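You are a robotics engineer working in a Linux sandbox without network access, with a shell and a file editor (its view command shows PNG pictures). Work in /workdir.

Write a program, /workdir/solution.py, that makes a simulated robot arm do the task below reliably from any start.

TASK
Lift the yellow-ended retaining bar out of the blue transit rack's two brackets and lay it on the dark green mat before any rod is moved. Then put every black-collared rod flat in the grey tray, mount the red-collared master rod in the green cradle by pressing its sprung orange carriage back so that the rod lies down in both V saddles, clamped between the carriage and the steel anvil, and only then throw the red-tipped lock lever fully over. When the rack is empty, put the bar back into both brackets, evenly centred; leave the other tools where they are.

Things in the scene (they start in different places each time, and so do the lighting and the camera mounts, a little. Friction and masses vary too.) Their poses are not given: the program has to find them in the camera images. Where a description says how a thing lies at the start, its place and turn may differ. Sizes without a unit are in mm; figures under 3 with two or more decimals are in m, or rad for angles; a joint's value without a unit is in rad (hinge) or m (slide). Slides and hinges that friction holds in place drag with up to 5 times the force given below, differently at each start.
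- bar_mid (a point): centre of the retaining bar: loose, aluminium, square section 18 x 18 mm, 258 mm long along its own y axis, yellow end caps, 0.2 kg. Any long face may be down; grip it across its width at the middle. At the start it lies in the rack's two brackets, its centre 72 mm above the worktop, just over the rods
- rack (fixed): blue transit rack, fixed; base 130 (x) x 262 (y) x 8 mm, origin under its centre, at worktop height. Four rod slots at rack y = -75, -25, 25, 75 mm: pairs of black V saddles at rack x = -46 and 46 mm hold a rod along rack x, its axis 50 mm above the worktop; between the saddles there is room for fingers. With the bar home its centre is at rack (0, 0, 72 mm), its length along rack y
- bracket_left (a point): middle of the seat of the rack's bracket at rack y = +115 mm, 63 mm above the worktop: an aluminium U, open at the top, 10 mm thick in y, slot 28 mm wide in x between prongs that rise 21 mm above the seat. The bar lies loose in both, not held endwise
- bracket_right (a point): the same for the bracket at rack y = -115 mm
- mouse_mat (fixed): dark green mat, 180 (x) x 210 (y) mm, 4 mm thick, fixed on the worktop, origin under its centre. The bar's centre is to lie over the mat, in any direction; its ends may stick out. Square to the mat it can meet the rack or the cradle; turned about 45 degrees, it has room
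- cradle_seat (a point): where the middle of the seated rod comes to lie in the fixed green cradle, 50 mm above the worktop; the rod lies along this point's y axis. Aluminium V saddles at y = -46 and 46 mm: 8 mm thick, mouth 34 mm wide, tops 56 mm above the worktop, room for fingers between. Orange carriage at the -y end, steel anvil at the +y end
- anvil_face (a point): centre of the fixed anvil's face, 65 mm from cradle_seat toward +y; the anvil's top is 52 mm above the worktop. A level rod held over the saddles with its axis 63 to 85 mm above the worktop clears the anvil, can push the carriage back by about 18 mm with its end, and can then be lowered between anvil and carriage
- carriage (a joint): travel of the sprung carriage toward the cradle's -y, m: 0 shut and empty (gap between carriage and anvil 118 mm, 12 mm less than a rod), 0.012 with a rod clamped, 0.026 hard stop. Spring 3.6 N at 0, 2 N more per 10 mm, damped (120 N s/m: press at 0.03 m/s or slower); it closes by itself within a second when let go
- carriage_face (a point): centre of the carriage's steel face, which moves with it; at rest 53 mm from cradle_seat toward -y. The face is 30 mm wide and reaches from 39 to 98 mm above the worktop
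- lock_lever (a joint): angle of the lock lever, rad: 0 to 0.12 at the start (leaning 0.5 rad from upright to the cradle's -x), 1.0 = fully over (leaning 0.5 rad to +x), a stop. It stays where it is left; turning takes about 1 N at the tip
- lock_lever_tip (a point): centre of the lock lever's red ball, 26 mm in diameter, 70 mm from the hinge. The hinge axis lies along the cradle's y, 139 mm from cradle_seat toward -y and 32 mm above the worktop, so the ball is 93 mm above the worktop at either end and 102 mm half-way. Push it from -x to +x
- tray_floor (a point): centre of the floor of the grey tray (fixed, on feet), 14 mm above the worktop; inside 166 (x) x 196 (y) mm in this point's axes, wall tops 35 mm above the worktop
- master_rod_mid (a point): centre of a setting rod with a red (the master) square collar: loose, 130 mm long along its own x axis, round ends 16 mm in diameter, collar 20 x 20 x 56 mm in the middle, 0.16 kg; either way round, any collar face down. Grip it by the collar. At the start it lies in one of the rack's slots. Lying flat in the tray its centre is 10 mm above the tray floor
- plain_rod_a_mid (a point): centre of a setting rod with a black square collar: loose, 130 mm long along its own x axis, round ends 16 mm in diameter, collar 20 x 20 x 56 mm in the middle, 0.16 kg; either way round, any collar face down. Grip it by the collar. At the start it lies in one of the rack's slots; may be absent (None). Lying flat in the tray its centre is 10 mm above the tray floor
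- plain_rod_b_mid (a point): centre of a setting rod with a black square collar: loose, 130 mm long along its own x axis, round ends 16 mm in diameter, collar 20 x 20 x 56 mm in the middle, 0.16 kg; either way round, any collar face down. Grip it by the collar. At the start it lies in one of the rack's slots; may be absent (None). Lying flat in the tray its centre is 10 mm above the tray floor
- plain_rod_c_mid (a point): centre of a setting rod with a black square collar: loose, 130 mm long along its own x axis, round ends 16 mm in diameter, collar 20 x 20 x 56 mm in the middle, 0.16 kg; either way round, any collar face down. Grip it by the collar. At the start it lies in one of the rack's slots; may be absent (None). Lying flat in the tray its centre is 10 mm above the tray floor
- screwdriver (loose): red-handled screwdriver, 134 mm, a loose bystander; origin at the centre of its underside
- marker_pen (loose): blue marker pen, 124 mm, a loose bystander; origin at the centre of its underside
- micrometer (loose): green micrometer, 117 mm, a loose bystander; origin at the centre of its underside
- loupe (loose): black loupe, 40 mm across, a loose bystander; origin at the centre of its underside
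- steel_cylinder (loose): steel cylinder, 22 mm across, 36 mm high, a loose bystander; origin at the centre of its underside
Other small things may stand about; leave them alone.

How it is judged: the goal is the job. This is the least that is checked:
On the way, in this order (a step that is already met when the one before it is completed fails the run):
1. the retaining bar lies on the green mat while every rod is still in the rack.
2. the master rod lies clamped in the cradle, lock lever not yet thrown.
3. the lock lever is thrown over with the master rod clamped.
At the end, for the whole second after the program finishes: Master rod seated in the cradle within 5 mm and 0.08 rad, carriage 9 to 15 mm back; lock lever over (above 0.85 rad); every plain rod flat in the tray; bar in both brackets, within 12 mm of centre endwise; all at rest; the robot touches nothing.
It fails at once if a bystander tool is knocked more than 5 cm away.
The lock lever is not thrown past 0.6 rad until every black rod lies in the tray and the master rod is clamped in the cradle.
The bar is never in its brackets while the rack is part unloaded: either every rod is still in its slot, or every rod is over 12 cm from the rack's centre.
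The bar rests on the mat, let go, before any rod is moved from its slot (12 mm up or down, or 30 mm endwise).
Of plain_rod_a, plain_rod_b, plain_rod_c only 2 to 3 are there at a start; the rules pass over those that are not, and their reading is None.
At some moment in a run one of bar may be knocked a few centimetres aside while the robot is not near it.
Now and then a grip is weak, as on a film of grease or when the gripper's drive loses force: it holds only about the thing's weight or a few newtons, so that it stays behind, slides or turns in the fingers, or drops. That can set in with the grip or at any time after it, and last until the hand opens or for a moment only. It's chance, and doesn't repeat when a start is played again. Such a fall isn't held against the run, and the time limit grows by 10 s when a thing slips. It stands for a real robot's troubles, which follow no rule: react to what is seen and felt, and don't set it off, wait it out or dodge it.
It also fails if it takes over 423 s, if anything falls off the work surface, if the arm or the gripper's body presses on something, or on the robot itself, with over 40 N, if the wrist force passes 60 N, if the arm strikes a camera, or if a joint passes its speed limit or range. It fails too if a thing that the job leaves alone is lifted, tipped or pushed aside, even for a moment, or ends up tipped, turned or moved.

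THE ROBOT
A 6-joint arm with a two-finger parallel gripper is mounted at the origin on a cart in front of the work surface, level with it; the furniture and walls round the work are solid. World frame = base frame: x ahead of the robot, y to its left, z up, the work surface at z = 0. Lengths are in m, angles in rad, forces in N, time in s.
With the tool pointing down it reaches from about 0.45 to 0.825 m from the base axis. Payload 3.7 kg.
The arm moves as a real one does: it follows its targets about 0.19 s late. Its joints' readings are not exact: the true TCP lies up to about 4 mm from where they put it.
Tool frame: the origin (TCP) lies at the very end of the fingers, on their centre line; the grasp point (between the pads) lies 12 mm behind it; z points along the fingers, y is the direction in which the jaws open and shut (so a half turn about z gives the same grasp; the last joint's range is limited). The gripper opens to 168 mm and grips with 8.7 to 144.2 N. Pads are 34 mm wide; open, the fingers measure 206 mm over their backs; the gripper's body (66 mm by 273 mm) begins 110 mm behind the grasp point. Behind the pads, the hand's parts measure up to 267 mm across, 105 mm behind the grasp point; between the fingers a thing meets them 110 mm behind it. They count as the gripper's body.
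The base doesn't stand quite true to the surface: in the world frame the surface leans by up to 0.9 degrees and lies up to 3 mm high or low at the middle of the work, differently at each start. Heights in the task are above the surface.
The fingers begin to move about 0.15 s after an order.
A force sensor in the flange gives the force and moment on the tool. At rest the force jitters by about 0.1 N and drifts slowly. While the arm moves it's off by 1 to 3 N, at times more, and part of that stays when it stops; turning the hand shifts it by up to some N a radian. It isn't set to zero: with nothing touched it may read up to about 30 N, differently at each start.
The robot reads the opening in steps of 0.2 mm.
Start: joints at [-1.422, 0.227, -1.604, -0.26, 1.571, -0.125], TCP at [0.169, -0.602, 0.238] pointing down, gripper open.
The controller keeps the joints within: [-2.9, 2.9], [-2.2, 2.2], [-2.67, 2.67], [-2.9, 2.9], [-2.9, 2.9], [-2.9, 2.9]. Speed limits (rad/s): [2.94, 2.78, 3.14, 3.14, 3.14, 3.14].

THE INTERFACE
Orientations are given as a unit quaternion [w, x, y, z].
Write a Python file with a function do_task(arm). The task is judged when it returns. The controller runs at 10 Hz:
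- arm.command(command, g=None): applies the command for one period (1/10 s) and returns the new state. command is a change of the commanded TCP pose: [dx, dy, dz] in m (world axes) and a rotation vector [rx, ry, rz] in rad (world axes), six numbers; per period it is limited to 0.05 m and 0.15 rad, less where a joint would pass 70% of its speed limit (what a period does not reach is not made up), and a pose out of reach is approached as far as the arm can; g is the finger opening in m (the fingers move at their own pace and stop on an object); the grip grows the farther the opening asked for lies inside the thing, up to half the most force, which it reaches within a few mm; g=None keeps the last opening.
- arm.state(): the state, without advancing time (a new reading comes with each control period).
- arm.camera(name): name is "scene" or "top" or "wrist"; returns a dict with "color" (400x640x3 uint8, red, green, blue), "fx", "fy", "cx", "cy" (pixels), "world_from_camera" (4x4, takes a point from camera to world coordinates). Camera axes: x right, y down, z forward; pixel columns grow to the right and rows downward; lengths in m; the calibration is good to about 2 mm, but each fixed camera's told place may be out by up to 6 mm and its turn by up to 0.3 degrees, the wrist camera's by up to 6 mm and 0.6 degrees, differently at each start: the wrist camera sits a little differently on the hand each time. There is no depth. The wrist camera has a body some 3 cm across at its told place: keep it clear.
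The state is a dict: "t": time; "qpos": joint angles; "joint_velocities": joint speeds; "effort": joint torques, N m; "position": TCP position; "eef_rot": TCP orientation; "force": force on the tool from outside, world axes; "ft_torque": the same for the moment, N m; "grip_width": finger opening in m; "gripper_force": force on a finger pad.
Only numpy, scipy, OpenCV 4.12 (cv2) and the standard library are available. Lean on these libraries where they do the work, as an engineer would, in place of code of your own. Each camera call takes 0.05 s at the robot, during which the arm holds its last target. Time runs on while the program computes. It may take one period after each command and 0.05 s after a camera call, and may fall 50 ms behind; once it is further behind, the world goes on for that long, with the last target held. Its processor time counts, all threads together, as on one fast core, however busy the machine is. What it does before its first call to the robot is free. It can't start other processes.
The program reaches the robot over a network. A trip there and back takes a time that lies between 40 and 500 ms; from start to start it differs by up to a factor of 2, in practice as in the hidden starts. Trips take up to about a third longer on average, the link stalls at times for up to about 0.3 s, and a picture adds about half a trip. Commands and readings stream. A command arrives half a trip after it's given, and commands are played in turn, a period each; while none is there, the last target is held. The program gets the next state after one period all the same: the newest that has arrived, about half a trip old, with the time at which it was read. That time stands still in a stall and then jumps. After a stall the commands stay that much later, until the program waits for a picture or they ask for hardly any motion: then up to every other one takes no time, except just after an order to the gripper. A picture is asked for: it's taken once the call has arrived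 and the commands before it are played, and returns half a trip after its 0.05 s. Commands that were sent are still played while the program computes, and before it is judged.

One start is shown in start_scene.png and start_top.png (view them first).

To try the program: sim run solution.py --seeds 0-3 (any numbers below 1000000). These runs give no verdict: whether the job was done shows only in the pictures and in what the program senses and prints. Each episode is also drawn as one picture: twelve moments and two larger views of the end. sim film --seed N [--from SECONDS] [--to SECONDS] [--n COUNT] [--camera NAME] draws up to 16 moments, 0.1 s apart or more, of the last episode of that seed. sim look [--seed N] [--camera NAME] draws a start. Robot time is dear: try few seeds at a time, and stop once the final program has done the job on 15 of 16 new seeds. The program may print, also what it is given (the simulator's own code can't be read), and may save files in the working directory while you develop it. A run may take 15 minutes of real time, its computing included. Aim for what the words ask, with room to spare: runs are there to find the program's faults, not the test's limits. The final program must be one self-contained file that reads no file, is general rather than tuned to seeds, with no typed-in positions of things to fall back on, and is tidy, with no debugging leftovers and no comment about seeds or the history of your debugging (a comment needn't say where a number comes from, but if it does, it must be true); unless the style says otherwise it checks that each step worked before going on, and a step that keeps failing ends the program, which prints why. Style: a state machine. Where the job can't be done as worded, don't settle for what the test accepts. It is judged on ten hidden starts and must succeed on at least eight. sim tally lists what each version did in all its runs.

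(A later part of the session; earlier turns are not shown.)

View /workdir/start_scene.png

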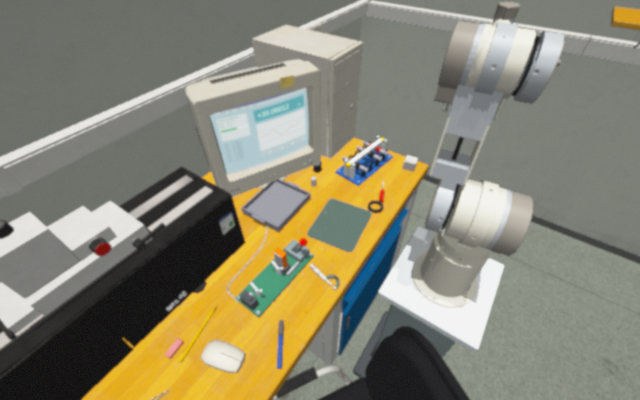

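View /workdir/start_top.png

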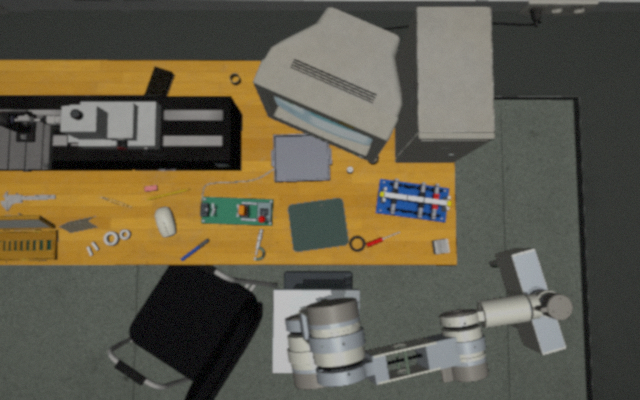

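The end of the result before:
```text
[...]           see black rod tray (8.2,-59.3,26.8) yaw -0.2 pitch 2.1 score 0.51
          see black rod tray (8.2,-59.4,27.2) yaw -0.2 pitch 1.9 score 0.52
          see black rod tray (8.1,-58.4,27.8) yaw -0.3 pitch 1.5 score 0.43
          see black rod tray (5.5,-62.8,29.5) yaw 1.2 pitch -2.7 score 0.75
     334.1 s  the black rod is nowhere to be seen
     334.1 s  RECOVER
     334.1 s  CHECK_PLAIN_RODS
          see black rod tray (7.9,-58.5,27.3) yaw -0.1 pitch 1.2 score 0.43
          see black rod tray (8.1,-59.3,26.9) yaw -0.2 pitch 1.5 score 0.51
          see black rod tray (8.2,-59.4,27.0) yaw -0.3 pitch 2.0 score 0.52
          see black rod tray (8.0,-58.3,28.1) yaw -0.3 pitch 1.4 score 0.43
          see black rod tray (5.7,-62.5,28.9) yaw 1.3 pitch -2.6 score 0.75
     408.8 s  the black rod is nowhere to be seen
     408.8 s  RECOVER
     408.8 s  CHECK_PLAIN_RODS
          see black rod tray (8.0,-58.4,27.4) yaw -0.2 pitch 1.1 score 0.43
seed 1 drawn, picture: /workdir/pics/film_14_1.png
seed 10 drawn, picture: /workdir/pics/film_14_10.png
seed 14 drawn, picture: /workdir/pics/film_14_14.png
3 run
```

```bash
cd /workdir; cat -n solution.py | sed -n 1,700p
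```

```bash
cd /workdir; cat u.py hook.py inject.py ed.py; ls pics d | head -50; sim tally
```

```text
     1	"""Unload the transit rack, clamp the master rod, lock it and put the retaining bar back.
     2	
     3	The job is a state machine (class Job) in which every step is checked with the wrist camera
     4	before the next one starts. Poses are 4x4 matrices in the worktop's frame, in m and rad.
     5	A loose thing's own x axis is taken along its length.
     6	"""
     7	import itertools
     8	from collections import Counter
     9	from dataclasses import dataclass, replace
    10	from enum import Enum, auto
    11	from functools import cached_property
    12	
    13	import cv2
    14	import numpy as np
    15	from numpy.lib.stride_tricks import sliding_window_view
    16	from scipy.optimize import least_squares, minimize
    17	from scipy.spatial.transform import Rotation
    18	
    19	cv2.setNumThreads(1)
    20	
    21	# The arm and the hand.
    22	PERIOD = 0.1
    23	SHOULDER_HEIGHT, SHOULDER_OFFSET = 0.3096, 0.078
    24	UPPER_ARM, FOREARM, WRIST_LINK, TOOL_LENGTH = 0.3346, 0.3257, 0.2302, 0.3134
    25	JOINT_RANGE = np.array([2.8, 2.1, 2.6, 2.8, 2.8, 2.82])
    26	JOINT_SPEED, TURN_SPEED = 1.5, 1.3
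    27	FULLY_OPEN = 0.168
    28	FINGER_THICKNESS, FINGER_HALF_WIDTH, PAD_HALF_WIDTH = 0.0176, 0.017, 0.0155
    29	BODY_HALF_DEPTH, BODY_HALF_SPAN, BODY_START, BODY_END = 0.033, 0.1365, 0.122, 0.24
    30	CAMERA_RADIUS = 0.02
    31	
    32	# Speeds, forces and margins. The arm is very stiff, so the fingers are kept off everything
    33	# fixed, and a thing is set down in a light grip, in which it slides before the force gets high.
    34	TRAVEL_SPEED, LIFT_SPEED, PUSH_SPEED, CREEP_SPEED = 0.30, 0.10, 0.02, 0.0012
    35	BUMP_FORCE, TOUCH_FORCE = 18.0, 7.0
    36	LIGHT_SQUEEZE, FIRM_SQUEEZE = 0.0005, 0.003
    37	GRIP_STIFFNESS = 30e3
    38	WIDE_PLAY, NARROW_PLAY = 0.012, 0.007
    39	BODY_MARGIN, FINGER_MARGIN = 0.007, 0.0024
    40	HOVER_HEIGHT, LOOK_HEIGHT = 0.135, 0.15
    41	MAX_TRIES = 5
    42	
    43	# The fixtures, each in its own frame. An outline is (half x, half y, bottom, top).
    44	OUTLINES = {
    45	    "rack": (0.065, 0.131, 0.0, 0.008),
    46	    "mat": (0.090, 0.105, 0.0, 0.004),
    47	    "tray": (0.088, 0.103, 0.009, 0.035),
    48	    "cradle": (0.050, 0.132, 0.0, 0.008),
    49	}
    50	SEAT_FROM_PLATE_CENTRE = 0.036
    51	ROD_AXIS_HEIGHT, BAR_HOME_HEIGHT = 0.050, 0.072
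    52	MAT_TOP, TRAY_FLOOR, TRAY_HALF_INSIDE = 0.004, 0.014, np.array([0.083, 0.098])
    53	PRESS_HEIGHT, PRESS_START, PRESS_END = 0.075, 0.018, -0.006
    54	LEVER_HINGE, LEVER_LENGTH, LEVER_LEAN = np.array([0.0, -0.139, 0.032]), 0.070, 0.5
    55	BALL_RADIUS = 0.013
    56	
    57	# Their solid parts, as upright boxes: (x, y, half x, half y, top).
    58	SOLIDS = {
    59	    "rack": [(0, 0, 0.065, 0.131, 0.008),
    60	             *[(side * 0.046, 0, 0.004, 0.098, 0.058) for side in (-1, 1)],
    61	             *[(0, side * 0.115, 0.025, 0.005, 0.084) for side in (-1, 1)]],
    62	    "mat": [(0, 0, 0.090, 0.105, MAT_TOP)],
    63	    "tray": [(0, 0, 0.088, 0.103, TRAY_FLOOR),
    64	             *[(side * 0.0855, 0, 0.003, 0.103, 0.035) for side in (-1, 1)],
    65	             *[(0, side * 0.1005, 0.088, 0.003, 0.035) for side in (-1, 1)],
    66	             *[(0, side * 0.107, 0.03, 0.007, 0.035) for side in (-1, 1)]],
    67	    "cradle": [(0, -SEAT_FROM_PLATE_CENTRE, 0.050, 0.132, 0.011),
    68	               *[(0, side * 0.046, 0.023, 0.004, 0.058) for side in (-1, 1)],
    69	               (0, 0.080, 0.025, 0.015, 0.052),     # anvil
    70	               (0, -0.072, 0.016, 0.019, 0.099),    # carriage
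    71	               (0, -0.082, 0.034, 0.030, 0.020),    # its rails
    72	               (0, -0.139, 0.036, 0.024, 0.045)],   # lever housing
    73	}
    74	LEVER_SWEEP = (0, -0.139, 0.047, 0.013, 0.115)
    75	
    76	# The worktop, and keep-out zones for the cell's permanent furniture, as upright boxes:
    77	# (x, y, yaw, half x, half y, top).
    78	CELL = [
    79	    (0.5, 0.0, 0.0, 1.0, 1.0, 0.0),               # worktop
    80	    (0.847, -0.412, 0.0, 0.222, 0.113, 0.45),     # computer tower
    81	    (0.878, -0.101, -0.404, 0.200, 0.213, 0.49),  # monitor
    82	    (0.696, 0.768, 0.0, 0.110, 0.500, 0.40),      # measuring machine
    83	]
    84	
    85	
    86	class Fault(Exception):
    87	    """A step went wrong, and may be tried again."""
    88	
    89	
    90	@dataclass(frozen=True)
    91	class Kind:
    92	    """A kind of loose thing. Its parts are (offset from the middle, half length, half width)."""
    93	    name: str
    94	    colour: str
    95	    length: float
    96	    width: float
    97	    coloured_part: tuple
    98	    steel_part: tuple
    99	    least_contrast: float
   100	    highest: float
   101	
   102	
   103	BAR = Kind("bar", "yellow", 0.258, 0.018, (0.122, 0.007, 0.009), (0.0, 0.115, 0.009),
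   104	           least_contrast=0.55, highest=0.11)
   105	PLAIN = Kind("black rod", "black", 0.130, 0.020, (0.0, 0.028, 0.010), (0.0465, 0.0185, 0.008),
   106	             least_contrast=0.27, highest=0.085)
   107	MASTER = replace(PLAIN, name="master rod", colour="red", least_contrast=0.6)
   108	
   109	
   110	# ---------------------------------------------------------------- geometry
   111	
   112	def shift(x=0.0, y=0.0, z=0.0):
   113	    pose = np.eye(4)
   114	    pose[:3, 3] = x, y, z
   115	    return pose
   116	
   117	
   118	def turn(axis, angle):
   119	    i, j = {"x": (1, 2), "y": (2, 0), "z": (0, 1)}[axis]
   120	    pose = np.eye(4)
   121	    pose[i, i] = pose[j, j] = np.cos(angle)
   122	    pose[j, i] = np.sin(angle)
   123	    pose[i, j] = -pose[j, i]
   124	    return pose
   125	
   126	
   127	def spin(rotation_vector):
   128	    pose = np.eye(4)
   129	    pose[:3, :3] = cv2.Rodrigues(np.asarray(rotation_vector, float))[0]
   130	    return pose
   131	
   132	
   133	def transform(pose, points):
   134	    return np.asarray(points) @ pose[:3, :3].T + pose[:3, 3]
   135	
   136	
   137	def lying(x, y, z, yaw, pitch=0.0):
   138	    return shift(x, y, z) @ turn("z", yaw) @ turn("y", pitch)
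   139	
   140	
   141	def raised(pose, height):
   142	    return shift(z=max(height - pose[2, 3], 0)) @ pose
   143	
   144	
   145	def heading(pose):
   146	    return np.arctan2(pose[1, 0], pose[0, 0])
   147	
   148	
   149	def wrap(angle):
   150	    return (angle + np.pi) % (2 * np.pi) - np.pi
   151	
   152	
   153	def axis_points(kind, pose, count=2):
   154	    return pose[:3, 3] + np.linspace(-0.5, 0.5, count)[:, None] * kind.length * pose[:3, 0]
   155	
   156	
   157	def lies_at(thing, goal, along, across, angle):
   158	    """Whether a thing lies at the goal, either way round."""
   159	    local = np.linalg.inv(goal) @ thing
   160	    return (abs(local[0, 3]) < along and np.hypot(*local[1:3, 3]) < across
   161	            and abs(local[0, 0]) > np.cos(angle))
   162	
   163	
   164	DOWN = turn("x", np.pi)
   165	END_FOR_END = turn("z", np.pi)
   166	
   167	
   168	def tool_pose(joints):
   169	    q1, q2, q3, q4, q5, q6 = joints
   170	    return (turn("z", q1) @ shift(0, SHOULDER_OFFSET, SHOULDER_HEIGHT)
   171	            @ turn("y", q2) @ shift(z=UPPER_ARM) @ turn("y", -q3) @ shift(z=FOREARM)
   172	            @ turn("y", q4) @ shift(z=WRIST_LINK) @ turn("z", q5 - np.pi / 2)
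   173	            @ turn("y", np.pi / 2) @ shift(z=TOOL_LENGTH) @ turn("z", q6 + np.pi))
   174	
   175	
   176	def joints_for(pose):
   177	    """Inverse of tool_pose, elbow up. Out of reach, the elbow comes out straight or folded."""
   178	    wrist = pose[:3, 3] - TOOL_LENGTH * pose[:3, 2]
   179	    radius = max(np.hypot(*wrist[:2]), SHOULDER_OFFSET)
   180	    q1 = np.arctan2(wrist[1], wrist[0]) - np.arcsin(SHOULDER_OFFSET / radius)
   181	    axes = turn("z", -q1) @ pose
   182	    sway, dip = np.arcsin(axes[1, 2]), np.arctan2(-axes[2, 2], axes[0, 2])
   183	    out = np.sqrt(radius ** 2 - SHOULDER_OFFSET ** 2) - WRIST_LINK * np.sin(dip)
   184	    up = wrist[2] - SHOULDER_HEIGHT - WRIST_LINK * np.cos(dip)
   185	    cosine = (out ** 2 + up ** 2 - UPPER_ARM ** 2 - FOREARM ** 2) / (2 * UPPER_ARM * FOREARM)
   186	    elbow = np.arccos(np.clip(cosine, -1, 1))
   187	    q2 = np.arctan2(out, up) - np.arctan2(FOREARM * np.sin(elbow),
   188	                                          UPPER_ARM + FOREARM * np.cos(elbow))
   189	    x_axis = (turn("z", -sway) @ turn("y", -dip) @ axes)[:3, 0]
   190	    return np.array([q1, q2, -elbow, dip - q2 - elbow, sway + np.pi / 2,
   191	                     np.arctan2(-x_axis[1], x_axis[2])])
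   192	
   193	
   194	def reachable(pose):
   195	    joints = joints_for(pose)
   196	    return joints[2] < -0.3 and np.all(np.abs(joints) < JOINT_RANGE)
   197	
   198	
   199	def path_coordinates(pose):
   200	    """Position, yaw and tilt vector; the yaw is unwrapped so as to stay in the wrist's range."""
   201	    swing = np.cross([0, 0, -1], pose[:3, 2])
   202	    tilt = swing / np.sinc(np.arccos(min(-pose[2, 2], 1.0)) / np.pi)
   203	    base = joints_for(pose)[0]
   204	    return np.r_[pose[:3, 3], base + wrap(heading(spin(-tilt) @ pose) - base), tilt[:2]]
   205	
   206	
   207	def path_pose(coordinates):
   208	    x, y, z, yaw, *tilt = coordinates
   209	    return shift(x, y, z) @ spin([*tilt, 0]) @ turn("z", yaw) @ DOWN
   210	
   211	
   212	def placed_boxes(frame, boxes):
   213	    return [(*transform(frame, (x, y, 0))[:2], heading(frame), *size) for x, y, *size in boxes]
   214	
   215	
   216	def rolled_width(kind, roll):
   217	    return kind.width * (np.cos(roll) + abs(np.sin(roll)))
   218	
   219	
   220	def boxes_over(kind, thing):
   221	    """Upright boxes covering a loose thing."""
   222	    boxes = []
   223	    for offset, half_length, half_width in (kind.coloured_part, kind.steel_part):
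   224	        for along in {-offset, offset}:
   225	            x, y, z = transform(thing, (along, 0, 0))
   226	            boxes.append((x, y, heading(thing), half_length, half_width,
   227	                          z + half_width + half_length * abs(thing[2, 0])))
   228	    return boxes
   229	
   230	
   231	def spacing(rods, others):
   232	    """Tables of the sideways gap from each rod's axis to each other's: overall, and at its collar."""
   233	    points = np.reshape([axis_points(PLAIN, other, 14) for other in others], (-1, 14, 3))
   234	    local = np.abs([transform(np.linalg.inv(rod), points) for rod in rods])
   235	    return [np.where(local[..., 0] < half_length, local[..., 1], 1.0).min(axis=-1)
   236	            for half_length in (0.08, 0.03)]
   237	
   238	
   239	def distance_to_boxes(points, boxes):
   240	    """Least distance from the points to any upright box; negative inside one."""
   241	    x, y, yaw, half_x, half_y, height = np.transpose(boxes)
   242	    dx, dy = points[:, :1] - x, points[:, 1:2] - y
   243	    beyond = np.stack([np.abs(dx * np.cos(yaw) + dy * np.sin(yaw)) - half_x,
   244	                       np.abs(dy * np.cos(yaw) - dx * np.sin(yaw)) - half_y,
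   245	                       points[:, 2:] - height])
   246	    outside = np.linalg.norm(np.maximum(beyond, 0), axis=0)
   247	    return (outside + np.minimum(beyond.max(axis=0), 0)).min()
   248	
   249	
   250	# ---------------------------------------------------------------- pictures
   251	
   252	def ramp(value, zero, one):
   253	    return np.clip((value - zero) / (one - zero), 0, 1)
   254	
   255	
   256	def colour_maps(rgb):
   257	    """How far each pixel belongs to each material, 0 to 1; little changed by shadows."""
   258	    red, green, blue = np.moveaxis(rgb, -1, 0)
   259	    total, brightest = red + green + blue + 1, rgb.max(axis=-1)
   260	    warmth, greenness = (red - blue) / total, (green - red) / total
   261	    hue, chroma = green / (red + 1), brightest - rgb.min(axis=-1)
   262	    neutral = ramp(chroma / total, 0.10, 0.05)
   263	    return {
   264	        "wood": ramp(warmth, 0.10, 0.17) * ramp(hue, 0.55, 0.65),
   265	        "rack": ramp(warmth, -0.10, -0.20),
   266	        "mat": ramp(greenness, 0.01, 0.04) * ramp(warmth, -0.16, -0.11),
   267	        "cradle": ramp(greenness, 0.05, 0.11) * ramp((green - blue) / total, 0.0, 0.04),
   268	        "tray": neutral * ramp(greenness, 0.04, 0.02) * ramp(brightest, 35, 55),
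   269	        "yellow": ramp(warmth, 0.10, 0.17) * ramp(hue * green / (blue + 1), 1.48, 1.70),
   270	        "red": ramp(greenness, -0.15, -0.25) * ramp((green - blue) / (chroma + 1), 0.26, 0.14),
   271	        "black": ramp(np.log((brightest + 1) / 140), 0, -1.35) * ramp(chroma / (brightest + 20), 0.32, 0.2),
   272	        "steel": neutral * ramp(greenness, 0.055, 0.03) * ramp(brightest, 55, 85),
   273	    }
   274	
   275	
   276	def sample(image, pixels):
   277	    return cv2.remap(image, pixels.astype(np.float32), None, cv2.INTER_LINEAR)
   278	
   279	
   280	def patch(along, across, offset, half_length, half_width, rim=0.007):
   281	    """Weights giving the contrast between a rectangle (or a mirrored pair) and its surround."""
   282	    depth = np.minimum(half_length - np.abs(np.abs(along) - offset), half_width - np.abs(across))
   283	    weights = np.tanh(depth / 0.003) * (depth > -rim)
   284	    inner, outer = np.maximum(weights, 0), np.minimum(weights, 0)
   285	    return inner / inner.sum() - outer / outer.sum()
   286	
   287	
   288	class Picture:
   289	    def __init__(self, shot):
   290	        self.rgb = shot["color"].astype(np.float32)
   291	        self.maps = colour_maps(self.rgb)
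   292	        self.intrinsics = np.array([[shot["fx"], 0, shot["cx"]], [0, shot["fy"], shot["cy"]],
   293	                                    [0, 0, 1]])
   294	        self.pose = np.array(shot["world_from_camera"])
   295	        self.joints = None
   296	
   297	    def projection(self, pose=None):
   298	        return self.intrinsics @ np.linalg.inv(self.pose if pose is None else pose)[:3]
   299	
   300	    def project(self, points, pose=None):
   301	        pixels = transform(self.projection(pose), points)
   302	        return pixels[..., :2] / pixels[..., 2:]
   303	
   304	    def layers(self, *names):
   305	        return np.dstack([self.maps[name] for name in names])
   306	
   307	
   308	class Plan:
   309	    """A square, level grid on which pictures are seen from straight above."""
   310	    STEP = 0.003
   311	
   312	    def __init__(self, centre, half_size):
   313	        self.size = 2 * round(half_size / self.STEP) + 1
   314	        self.corner = np.asarray(centre[:2]) - self.size // 2 * self.STEP
   315	
   316	    def points(self):
   317	        x, y = np.meshgrid(*(self.corner[:, None] + np.arange(self.size) * self.STEP))
   318	        return np.dstack([x, y, np.zeros_like(x)])
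   319	
   320	    def cells(self, points):
   321	        return (points[..., :2] - self.corner) / self.STEP
   322	
   323	    def view(self, picture, image, height):
   324	        grid = np.array([[self.STEP, 0, self.corner[0]], [0, self.STEP, self.corner[1]],
< truncated lines 325-436 >
... or steel[1] < 0.5:
   437	                return False
   438	        return True
   439	
   440	    def refine(self, guess):
   441	        steps = np.diag([0.002, 0.002, 0.005, 0.03, 0.08])
   442	        fit = minimize(lambda p: 0.3 * p[4] ** 2 - self.score(lying(*p)), guess,
   443	                       method="Nelder-Mead",
   444	                       options={"initial_simplex": np.vstack([guess, guess + steps]),
   445	                                "xatol": 5e-4, "fatol": 1e-4, "maxfev": 300})
   446	        return lying(*fit.x)
   447	
   448	    def find(self, near):
   449	        """Poses of all the things of this kind round about a point, best match first."""
   450	        plan = Plan(near, 0.14 + self.radius)
   451	        views = [sum(plan.view(picture, image, height + self.kind.width / 2)
   452	                     for picture, image in zip(self.pictures, self.images))
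   453	                 for height in self.HEIGHTS]
   454	        found = []
   455	        count = 6 if self.kind is PLAIN else 2
   456	        for x, y, view, yaw in plan.search(views, self.template, self.radius, count):
   457	            pose = self.refine(np.array([x, y, self.HEIGHTS[view], yaw, 0.0]))
   458	            if pose[2, 3] < self.kind.highest and self.is_there(pose) and all(np.linalg.norm((pose - other)[:3, 3]) > 0.015
   459	                                           for other in found):
   460	                found.append(pose)
   461	        return found
   462	
   463	
   464	# ---------------------------------------------------------------- calibration
   465	
   466	class Calibration:
   467	    """Camera mount, joint offsets, worktop plane and fixture poses, fitted all together.
   468	
   469	    The fit lays the fixtures' outlines and the open fingers' edges over their borders
   470	    with the bare worktop in the wrist pictures.
   471	    """
   472	    PRIOR = np.r_[[0.008] * 3, [0.004] * 3, [0.003] * 5, 0.012, 0.012, 0.003, 0.5, [1.0] * 12]
   473	
   474	    def __init__(self, told_mount, places):
   475	        self.told_mount = told_mount
   476	        self.start = np.r_[np.zeros(15), np.ravel([places[name] for name in OUTLINES])]
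   477	        self.set(self.start)
   478	
   479	    def set(self, values):
   480	        self.values = values
   481	        self.mount = self.told_mount @ shift(*values[3:6]) @ spin(values[:3])
   482	        self.joint_offsets = np.r_[0, values[6:11]]
   483	        self.worktop_from_base = shift(0.5, 0, values[13]) @ spin([*values[11:13], 0]) @ shift(-0.5)
   484	        self.edge_bias = values[14]
   485	        self.fixtures = {name: lying(x, y, 0, yaw)
   486	                         for name, (x, y, yaw) in zip(OUTLINES, values[15:].reshape(-1, 3))}
   487	
   488	    def true_pose(self, joint_readings):
   489	        return self.worktop_from_base @ tool_pose(joint_readings + self.joint_offsets)
   490	
   491	    def told_pose(self, pose):
   492	        joints = joints_for(np.linalg.inv(self.worktop_from_base) @ pose)
   493	        return tool_pose(joints - self.joint_offsets)
   494	
   495	    def place(self, picture):
   496	        picture.pose = self.true_pose(picture.joints) @ self.mount
   497	
   498	    def frame(self, name, picture):
   499	        return self.fixtures[name] if name in OUTLINES else picture.pose @ np.linalg.inv(self.mount)
   500	
   501	    def silhouette(self, picture):
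   502	        """Yields (part, points along one edge, a point inside the part), in the part's frame."""
   503	        for name, (half_x, half_y, bottom, top) in OUTLINES.items():
   504	            eye = transform(np.linalg.inv(self.fixtures[name]), picture.pose[:3, 3])
   505	            half = np.array([half_x, half_y])
   506	            for axis, side in itertools.product((0, 1), (-1, 1)):
   507	                points = np.zeros((25, 3))
   508	                points[:, axis] = side * half[axis]
   509	                points[:, 1 - axis] = np.linspace(-1, 1, 25) * (half[1 - axis] - 0.016)
   510	                points[:, 2] = bottom if side * eye[axis] > half[axis] else top
   511	                yield name, points, (0, 0, points[0, 2])
   512	        for side in (-1, 1):
   513	            pad, back = side * FULLY_OPEN / 2, side * (FULLY_OPEN / 2 + FINGER_THICKNESS)
   514	            for first, last in (
   515	                    ((-PAD_HALF_WIDTH, pad, -0.005), (-PAD_HALF_WIDTH, pad, -0.05)),
   516	                    ((FINGER_HALF_WIDTH, back, -0.005), (FINGER_HALF_WIDTH, back, -0.055)),
   517	                    ((PAD_HALF_WIDTH, pad + side * 0.002, 0), (PAD_HALF_WIDTH, pad + side * 0.006, 0)),
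   518	                    ((FINGER_HALF_WIDTH, back - side * 0.006, 0), (FINGER_HALF_WIDTH, back - side * 0.002, 0))):
   519	                yield "finger", np.linspace(first, last, 8), (0, (pad + back) / 2, -0.01)
   520	
   521	    def measure_edges(self, picture, reach):
   522	        """Yields (part, model points, where they are seen, outward normal) for each edge."""
   523	        steps = np.arange(-reach - 3, reach + 3.1, 0.5)
   524	        for name, points, inner_point in self.silhouette(picture):
   525	            frame = self.frame(name, picture)
   526	            if transform(np.linalg.inv(picture.pose) @ frame, points)[:, 2].min() < 0.1:
   527	                continue
   528	            pixels = picture.project(transform(frame, points))
   529	            normal = (pixels[-1] - pixels[0])[::-1] * [1, -1]
   530	            normal *= np.sign(normal @ (pixels[0] - picture.project(transform(frame, inner_point))))
   531	            normal /= np.linalg.norm(normal)
   532	            scan = pixels[:, None] + steps[:, None] * normal
   533	            wood = sample(picture.maps["wood"], scan) > 0.5
   534	            brightness = sample(picture.rgb, scan).sum(axis=-1)
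   535	            wood, brightness = (sliding_window_view(row, 12, axis=1) for row in (wood, brightness))
   536	            crossing = (~wood[..., :6].any(axis=-1) & wood[..., 6:].all(axis=-1)
   537	                        & (brightness.min(axis=-1) > 30))
   538	            rows = np.flatnonzero(crossing.any(axis=1))
   539	            if len(rows) == 0:
   540	                continue
   541	            middles = steps[5:-6] + 0.25
   542	            nearest = np.where(crossing[rows], np.abs(middles), np.inf).argmin(axis=1)
   543	            slopes = np.diff(brightness[rows, nearest, 2:10]) ** 2 + 1e-6
   544	            offsets = middles[nearest] + slopes @ np.arange(-1.5, 2, 0.5) / slopes.sum(axis=1)
   545	            yield name, points[rows], pixels[rows] + offsets[:, None] * normal, normal
   546	
   547	    def edge_errors(self, pictures, edges):
   548	        errors = []
   549	        for picture, measured in zip(pictures, edges):
   550	            self.place(picture)
   551	            cameras = {name: np.linalg.inv(self.frame(name, picture)) @ picture.pose
   552	                       for name in {edge[0] for edge in measured}}
   553	            errors += [(picture.project(points, cameras[name]) - seen) @ normal + self.edge_bias
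   554	                       for name, points, seen, normal in measured]
   555	        return np.concatenate(errors)
   556	
   557	    def fit(self, pictures):
   558	        def residuals(values, edges, scale):
   559	            self.set(values)
   560	            errors = self.edge_errors(pictures, edges)
   561	            robust = np.sign(errors) * scale * np.sqrt(np.log1p((errors / scale) ** 2))
   562	            return np.r_[robust, (values - self.start) / self.PRIOR]
   563	
   564	        for reach, scale in ((26, 4.0), (10, 1.0), (3, 0.5)):
   565	            for picture in pictures:
   566	                self.place(picture)
   567	            edges = [list(self.measure_edges(picture, reach)) for picture in pictures]
   568	            if not any(edges):
   569	                raise Fault("no outlines are to be seen")
   570	            self.set(least_squares(residuals, self.values, args=(edges, scale), max_nfev=8,
   571	                                   x_scale=np.minimum(self.PRIOR, 0.01), ftol=1e-3).x)
   572	        errors = np.abs(self.edge_errors(pictures, edges))
   573	        parts = np.concatenate([[name] * len(points) for measured in edges
   574	                                for name, points, _, _ in measured])
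   575	        for name in (*OUTLINES, "finger"):
   576	            if np.count_nonzero(errors[parts == name] < 1.0) < 50:
   577	                raise Fault(f"the {name}'s outline does not fit the pictures")
   578	
   579	
   580	# ---------------------------------------------------------------- motion
   581	
   582	class Robot:
   583	    """Moves the hand along smooth, checked paths, watching the wrist force and the grip."""
   584	    BODY = np.array(list(itertools.product(
   585	        (-BODY_HALF_DEPTH, 0, BODY_HALF_DEPTH), np.linspace(-BODY_HALF_SPAN, BODY_HALF_SPAN, 15),
   586	        (-BODY_START, -BODY_END))))
   587	    FINGER = np.array(list(itertools.product(
   588	        np.linspace(-FINGER_HALF_WIDTH, FINGER_HALF_WIDTH, 5), np.linspace(0, FINGER_THICKNESS, 3),
   589	        (0, -0.02, -0.05, -0.08))))
   590	
   591	    def __init__(self, arm, calibration):
   592	        self.arm, self.calibration = arm, calibration
   593	        self.state = arm.state()
   594	        self.sent = tool_pose(self.state["qpos"])
   595	        self.forces = [np.array(self.state["force"])]
   596	        self.opening = FULLY_OPEN
   597	        self.grip = None
   598	        self.obstacles = np.array(CELL)
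   599	
   600	    @property
   601	    def target(self):
   602	        return self.calibration.true_pose(joints_for(self.sent))
   603	
   604	    @property
   605	    def pose(self):
   606	        return self.calibration.true_pose(self.state["qpos"])
   607	
   608	    def body_clearance(self, pose):
   609	        lens = (pose @ self.calibration.mount)[None, :3, 3]
   610	        return min(distance_to_boxes(transform(pose, self.BODY), self.obstacles),
   611	                   distance_to_boxes(lens, self.obstacles) - CAMERA_RADIUS)
   612	
   613	    def finger_points(self, *openings):
   614	        return np.vstack([(self.FINGER + [0, opening / 2, 0]) * [1, side, 1]
   615	                          for opening in openings for side in (-1, 1)])
   616	
   617	    def can_take(self, *poses):
   618	        return all(reachable(pose) and self.body_clearance(pose) > BODY_MARGIN for pose in poses)
   619	
   620	    def step(self, pose=None):
   621	        told = self.sent if pose is None else self.calibration.told_pose(pose)
   622	        rotation = Rotation.from_matrix(told[:3, :3] @ self.sent[:3, :3].T).as_rotvec()
   623	        self.state = self.arm.command(np.r_[(told - self.sent)[:3, 3], rotation], self.opening)
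   624	        self.sent = told
   625	        self.forces.append(np.array(self.state["force"]))
   626	
   627	    def check_grip(self):
   628	        """Fingers that have reached the opening asked for, and feel nothing, are empty."""
   629	        if (self.grip and self.state["grip_width"] < self.opening + 0.00025
   630	                and self.state["gripper_force"] < 0.5):
   631	            kind, self.grip = self.grip.kind, None
   632	            raise Fault(f"the {kind.name} slipped out of the fingers")
   633	
   634	    def wait(self, periods):
   635	        for _ in range(periods):
   636	            self.step()
   637	
   638	    def settle(self):
   639	        """Waits for the arm to come to rest. Returns whether it is at its target."""
   640	        resting = 0
   641	        for _ in range(30):
   642	            self.step()
   643	            self.check_grip()
   644	            gap = np.abs(tool_pose(self.state["qpos"]) - self.sent)
   645	            resting = resting + 1 if np.abs(self.state["joint_velocities"]).max() < 0.015 else 0
   646	            if resting and gap[:3, 3].max() < 0.0007 and gap[:3, :3].max() < 0.004:
   647	                return True
   648	            if resting > 9:
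   649	                break
   650	        return False
   651	
   652	    def resync(self):
   653	        """Takes the pose of the free, resting arm as the one that was last commanded."""
   654	        self.wait(10)
   655	        self.sent = tool_pose(self.state["qpos"])
   656	
   657	    def follow(self, curve, speed, stop=None):
   658	        """Runs along curve(0..1). Returns False, backed off to where it was, if stop() fires."""
   659	        poses = [curve(u) for u in np.linspace(0, 1, 21)]
   660	        length = 20 * np.linalg.norm(np.diff([p[:3, 3] for p in poses], axis=0), axis=1).max()
   661	        swing = 20 * np.abs(np.diff([joints_for(pose) for pose in poses], axis=0)).max()
   662	        attitudes = Rotation.from_matrix([pose[:3, :3] for pose in poses])
   663	        angle = 20 * (attitudes[1:] * attitudes[:-1].inv()).magnitude().max()
   664	        duration = max(length / speed, swing / JOINT_SPEED, angle / TURN_SPEED)
   665	        eased = speed > PUSH_SPEED
   666	        if eased:
   667	            duration = max(1.5 * duration, 2.6 * np.sqrt(length))
   668	        count = int(duration / PERIOD) + 1
   669	        for u in np.arange(1, count + 1) / count:
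   670	            self.step(curve(u * u * (3 - 2 * u) if eased else u))
   671	            self.check_grip()
   672	            if stop and stop():
   673	                self.retract()
   674	                return False
   675	            if np.linalg.norm(self.forces[-1] - np.median(self.forces[-12:], axis=0)) > BUMP_FORCE:
   676	                self.retract()
   677	                raise Fault("the hand ran into something")
   678	        return True
   679	
   680	    def retract(self):
   681	        """Takes the target straight back to where the arm was last read to be."""
   682	        start, end = path_coordinates(self.target), path_coordinates(self.pose)
   683	        count = int(np.linalg.norm((end - start) / [0.015, 0.015, 0.015, 0.08, 0.08, 0.08])) + 1
   684	        for coordinates in np.linspace(start, end, count + 1)[1:]:
   685	            self.step(path_pose(coordinates))
   686	        self.wait(7)
   687	
   688	    def line(self, goal, speed=LIFT_SPEED, stop=None):
   689	        start, end = path_coordinates(self.target), path_coordinates(goal)
   690	        return self.follow(lambda u: path_pose(start + u * (end - start)), speed, stop)
   691	
   692	    def rise(self, height=HOVER_HEIGHT):
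   693	        if self.target[2, 3] < height:
   694	            self.line(raised(self.target, height))
   695	
   696	    def travel(self, goal):
   697	        """Goes to the goal along the least bowed curve that stays in reach and clear."""
   698	        points = self.finger_points(self.opening, self.state["grip_width"])
   699	        if self.grip:
   700	            points = np.vstack([points, self.grip.underside()])
```

```text
import numpy as np, cv2, pickle
np.set_printoptions(precision=4,suppress=True,linewidth=160)
def ray(c,uv):
    T=c['world_from_camera']; d=T[:3,:3]@np.array([(uv[0]-c['cx'])/c['fx'],(uv[1]-c['cy'])/c['fy'],1]); return T[:3,3],d/np.linalg.norm(d)
def onz(c,uv,z):
    o,d=ray(c,uv); return o+d*(z-o[2])/d[2]
def tri(*obs):
    A=np.zeros((3,3));b=np.zeros(3)
    for c,uv in obs:
        o,d=ray(c,uv);P=np.eye(3)-np.outer(d,d);A+=P;b+=P@o
    return np.linalg.solve(A,b)
def proj(c,P):
    T=np.linalg.inv(c['world_from_camera']);p=np.asarray(P)@T[:3,:3].T+T[:3,3]
    return np.stack([c['fx']*p[...,0]/p[...,2]+c['cx'],c['fy']*p[...,1]/p[...,2]+c['cy']],-1)
def bgr(c): return np.ascontiguousarray(c['color'][...,::-1])
import glob
def load(n):
    d=pickle.load(open(f'd/r_{n}.pkl','rb'));d['shots']=[pickle.load(open(f'd/r_{n}_{i:03d}.pic','rb')) for i in range(d['n'])];return d
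def show(d,t0,t1,every=1):
    for l in [l for l in d['log'] if t0<=l['t']<=t1][::every]:
        print(f"{l['t']:.2f}",l['tag'][-32:],np.round(l['true'][:3,3]*1e3,1),np.round((l['target']-l['true'])[:3,3]*1e3,1),np.round(l['force'],1),f"g {l['g']*1e3:.1f} w {l['grip_width']*1e3:.1f} f {l['gripper_force']:.1f}")
def sheet(d,idx,n=3,f=1):
    w=[cv2.putText(cv2.resize(bgr(d['shots'][i]),None,fx=f,fy=f,interpolation=cv2.INTER_CUBIC),f"{i} {d['shots'][i]['t']:.0f}",(5,20),0,.6,(255,0,255),2) for i in idx]
    w+=[w[0]*0]*(-len(w)%n);cv2.imwrite('m.png',np.vstack([np.hstack(w[k:k+n]) for k in range(0,len(w),n)]))
def mock(n):
    """Job rebuilt offline from a saved run"""
    import solution as S
    d=load(n)
    class A:
        def state(s): return d['log'][0]
        def camera(s,k): return d['shots'][0 if k=='top' else 1]
    j=S.Job(A());C=j.calibration;C.told_mount=d['mount'];C.set(d['values'])
    j.rack,j.mat,j.tray,pl=(C.fixtures[k] for k in S.OUTLINES);j.cradle=pl@S.shift(y=.036)
    j.robot.obstacles=np.array(S.CELL+[b for k in S.SOLIDS for b in S.placed_boxes(getattr(j,k),S.SOLIDS[k])]+S.placed_boxes(j.cradle,[S.LEVER_SWEEP]))
    def pic(i):
        p=S.Picture(d['shots'][i]);p.joints=S.joints_for(p.pose@np.linalg.inv(C.told_mount));C.place(p);return p
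    j.robot.sent=S.tool_pose(d['log'][-1]['qpos'])
    return d,j,pic


# ---- development logging
import pickle, hashlib, traceback, time
np.set_printoptions(precision=4, suppress=True, linewidth=170)
class Spy:
    def __init__(s, arm): s.a=arm; s.log=[]; s.shots=[]; s.tag=''; s.job=None
    def state(s): return s.a.state()
    def command(s, c, g=None):
        st=s.a.command(c,g)
        if s.job: s.log.append(dict(st,tag=s.tag,g=g,true=s.job.robot.pose,target=s.job.robot.target))
        return st
    def camera(s,n):
        c=s.a.camera(n); s.shots.append(dict(c,cam=n,tag=s.tag,t=s.a.state()['t'])); return c
SPY=None
def _wrap(cls,name,fmt):
    f=getattr(cls,name)
    def g(self,*a,**k):
        old=SPY.tag; SPY.tag=old+'/'+name
        try: r=f(self,*a,**k)
        finally: SPY.tag=old
        if fmt: fmt(self,a,r)
        return r
    setattr(cls,name,g)
def _d(T): return f"({T[0,3]*1e3:.1f},{T[1,3]*1e3:.1f},{T[2,3]*1e3:.1f}) yaw {np.degrees(heading(T)):.1f} pitch {np.degrees(T[2,0]):.1f}"
def _found(m,a,r):
    j=SPY.job
    for T in r:
        n,F=min((('rack',j.rack),('mat',j.mat),('tray',j.tray),('seat',j.cradle)),key=lambda f:np.linalg.norm((f[1]-T)[:2,3]))
        print('      see',m.kind.name,n,_d(np.linalg.inv(F)@T),f'score {m.score(T):.2f}')
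_wrap(Matcher,'find',_found)
_wrap(Job,'fetch',lambda j,a,r:print(f"      pitch {np.degrees(j.robot.grip.pitch):.0f} depth {j.robot.grip.depth*1e3:.1f} goalroll {np.degrees(r[1]):.0f} w {j.robot.state['grip_width']*1e3:.1f} f {j.robot.state['gripper_force']:.0f}"))
_wrap(Job,'lower',lambda j,a,r:print(f"      lowered to {(j.robot.pose-j.robot.grip.hand(a[0],a[1]))[2,3]*1e3:.1f} f {j.robot.state['gripper_force']:.0f}"))
_wrap(GripPlanner,'transfer',lambda p,a,r:print(f"      plan: hand yaw {np.degrees(path_coordinates(r[1])[3]):.0f} tilt {np.degrees(np.arccos(-r[1][2,2])):.0f} slide {r[0].slide} goal {_d(r[2][-1])}"))
_wrap(Robot,'close_on',lambda r,a,_:print(f"      closed w {r.state['grip_width']*1e3:.1f} f {r.state['gripper_force']:.0f}"))
_wrap(Job,'check_hold',lambda j,a,r:print(f"      slide {r*1e3:.1f}"))
_wrap(Calibration,'fit',lambda c,a,r:print('      cal',c.values[:15]*1e3,'\n     ',c.values[15:]))
for n in('feel','travel','line','set_fingers','picture','settle'): _wrap(Robot,n,None)
for n in('let_go','throw_lever','mount_master','return_bar','lay_bar_on_mat','stow_plain_rod','recover'): _wrap(Job,n,None)
_la=lever_angle
def lever_angle(*a):
    r=_la(*a); print('      lever',round(r,2)); return r
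def script(job): job.run()
def _save():
    job=SPY.job
    name='d/r_'+hashlib.md5(SPY.shots[0]['world_from_camera'].tobytes()).hexdigest()[:5]
    for i,s in enumerate(SPY.shots):
        if not s.get('saved'): pickle.dump(s,open(f'{name}_{i:03d}.pic','wb')); s['saved']=1
    pickle.dump(dict(log=SPY.log,n=len(SPY.shots),values=job.calibration.values,mount=job.calibration.told_mount,rough=job.rough_places),open(name+'.pkl','wb'))
    return name
_rep=Job.report
def _report(self,t): _rep(self,t); _save()
Job.report=_report
def do_task(arm):
    global SPY
    SPY=Spy(arm)
    try:
        job=Job(SPY); SPY.job=job; print(_save()); script(job)
    except Exception: print(traceback.format_exc())
    finally: _save()
_cmd=Spy.command
def _command(s,c,g=None):
    j=s.job
    if not hasattr(s,'rng') and s.shots:
        s.rng=np.random.default_rng(int(abs(s.shots[0]['world_from_camera'][0,3])*1e7)+SALT); s.which=set(s.rng.choice(WHICH,NDROP,replace=False).tolist()); s.n=-1; s.held=False; s.k=0; s.open=0
    if j:
        held=j.robot.grip is not None
        if held and not s.held: s.n+=1; s.k=0; s.at=int(s.rng.integers(8,55))
        s.held=held
        if held:
            s.k+=1
            if s.n in s.which and s.k==s.at: s.open=5; print('      !! injected drop at',j.robot.pose[:3,3],s.tag)
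        if s.open: s.open-=1; g=0.026
    return _cmd(s,c,g)
Spy.command=_command
SALT=0; WHICH=range(6); NDROP=2
s=open('solution.py').read()
def rep(a,b):
    global s
    assert s.count(a)==1,(a,s.count(a)); s=s.replace(a,b)
def between(a,b,new):
    global s
    i=s.index(a); j=s.index(b,i); s=s[:i]+new+s[j:]
def save(): open('solution.py','w').write(s)
d:
ba.pkl
e.pkl
p0.pkl
p1.pkl
r_21dbf.pkl
r_21dbf_000.pic
r_21dbf_001.pic
r_21dbf_002.pic
r_21dbf_003.pic
r_21dbf_004.pic
r_21dbf_005.pic
r_21dbf_006.pic
r_21dbf_007.pic
r_21dbf_008.pic
r_21dbf_009.pic
r_21dbf_010.pic
r_21dbf_011.pic
r_21dbf_012.pic
r_21dbf_013.pic
r_21dbf_014.pic
r_21dbf_015.pic
r_21dbf_016.pic
r_21dbf_017.pic
r_21dbf_018.pic
r_21dbf_019.pic
r_21dbf_020.pic
r_21dbf_021.pic
r_21dbf_022.pic
r_21dbf_023.pic
r_21dbf_024.pic
r_21dbf_025.pic
r_21dbf_026.pic
r_21dbf_027.pic
r_21dbf_028.pic
r_21dbf_029.pic
r_21dbf_030.pic
r_21dbf_031.pic
r_21dbf_032.pic
r_21dbf_033.pic
r_42de6.pkl
r_42de6_000.pic
r_42de6_001.pic
r_42de6_002.pic
r_42de6_003.pic
r_42de6_004.pic
r_42de6_005.pic
r_42de6_006.pic
r_42de6_007.pic
r_42de6_008.pic
version 1, p0.py: 1 runs, on seeds 0; peak wrist force 0 N, highest fall 0 mm, largest shift of a thing to be left alone 0 mm
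version 2, p1.py: 1 runs, on seeds 0; peak wrist force 2 N, highest fall 0 mm, largest shift of a thing to be left alone 0 mm
version 3, dev.py: 1 runs, on seeds 6; peak wrist force 85 N, highest fall 0 mm, largest shift of a thing to be left alone 0 mm
version 4, dev.py: 1 runs, on seeds 0; peak wrist force 4 N, highest fall 0 mm, largest shift of a thing to be left alone 0 mm
version 5, dev.py: 1 runs, on seeds 6; peak wrist force 12 N, highest fall 0 mm, largest shift of a thing to be left alone 0 mm
version 6, dev.py: 1 runs, on seeds 6; peak wrist force 70 N, highest fall 0 mm, largest shift of a thing to be left alone 0 mm
version 7, dev.py: 1 runs, on seeds 6; peak wrist force 29 N, highest fall 1 mm, largest shift of a thing to be left alone 0 mm
version 8, dev.py: 3 runs, on seeds 0,10,14; peak wrist force 42 N, highest fall 1 mm, largest shift of a thing to be left alone 0 mm
version 9, dev.py: 1 runs, on seeds 3; peak wrist force 2 N, highest fall 0 mm, largest shift of a thing to be left alone 0 mm
version 10, dev.py: 3 runs, on seeds 1,10,14; peak wrist force 16 N, highest fall 80 mm, largest shift of a thing to be left alone 0 mm
The program as it stands hasn't run.
```

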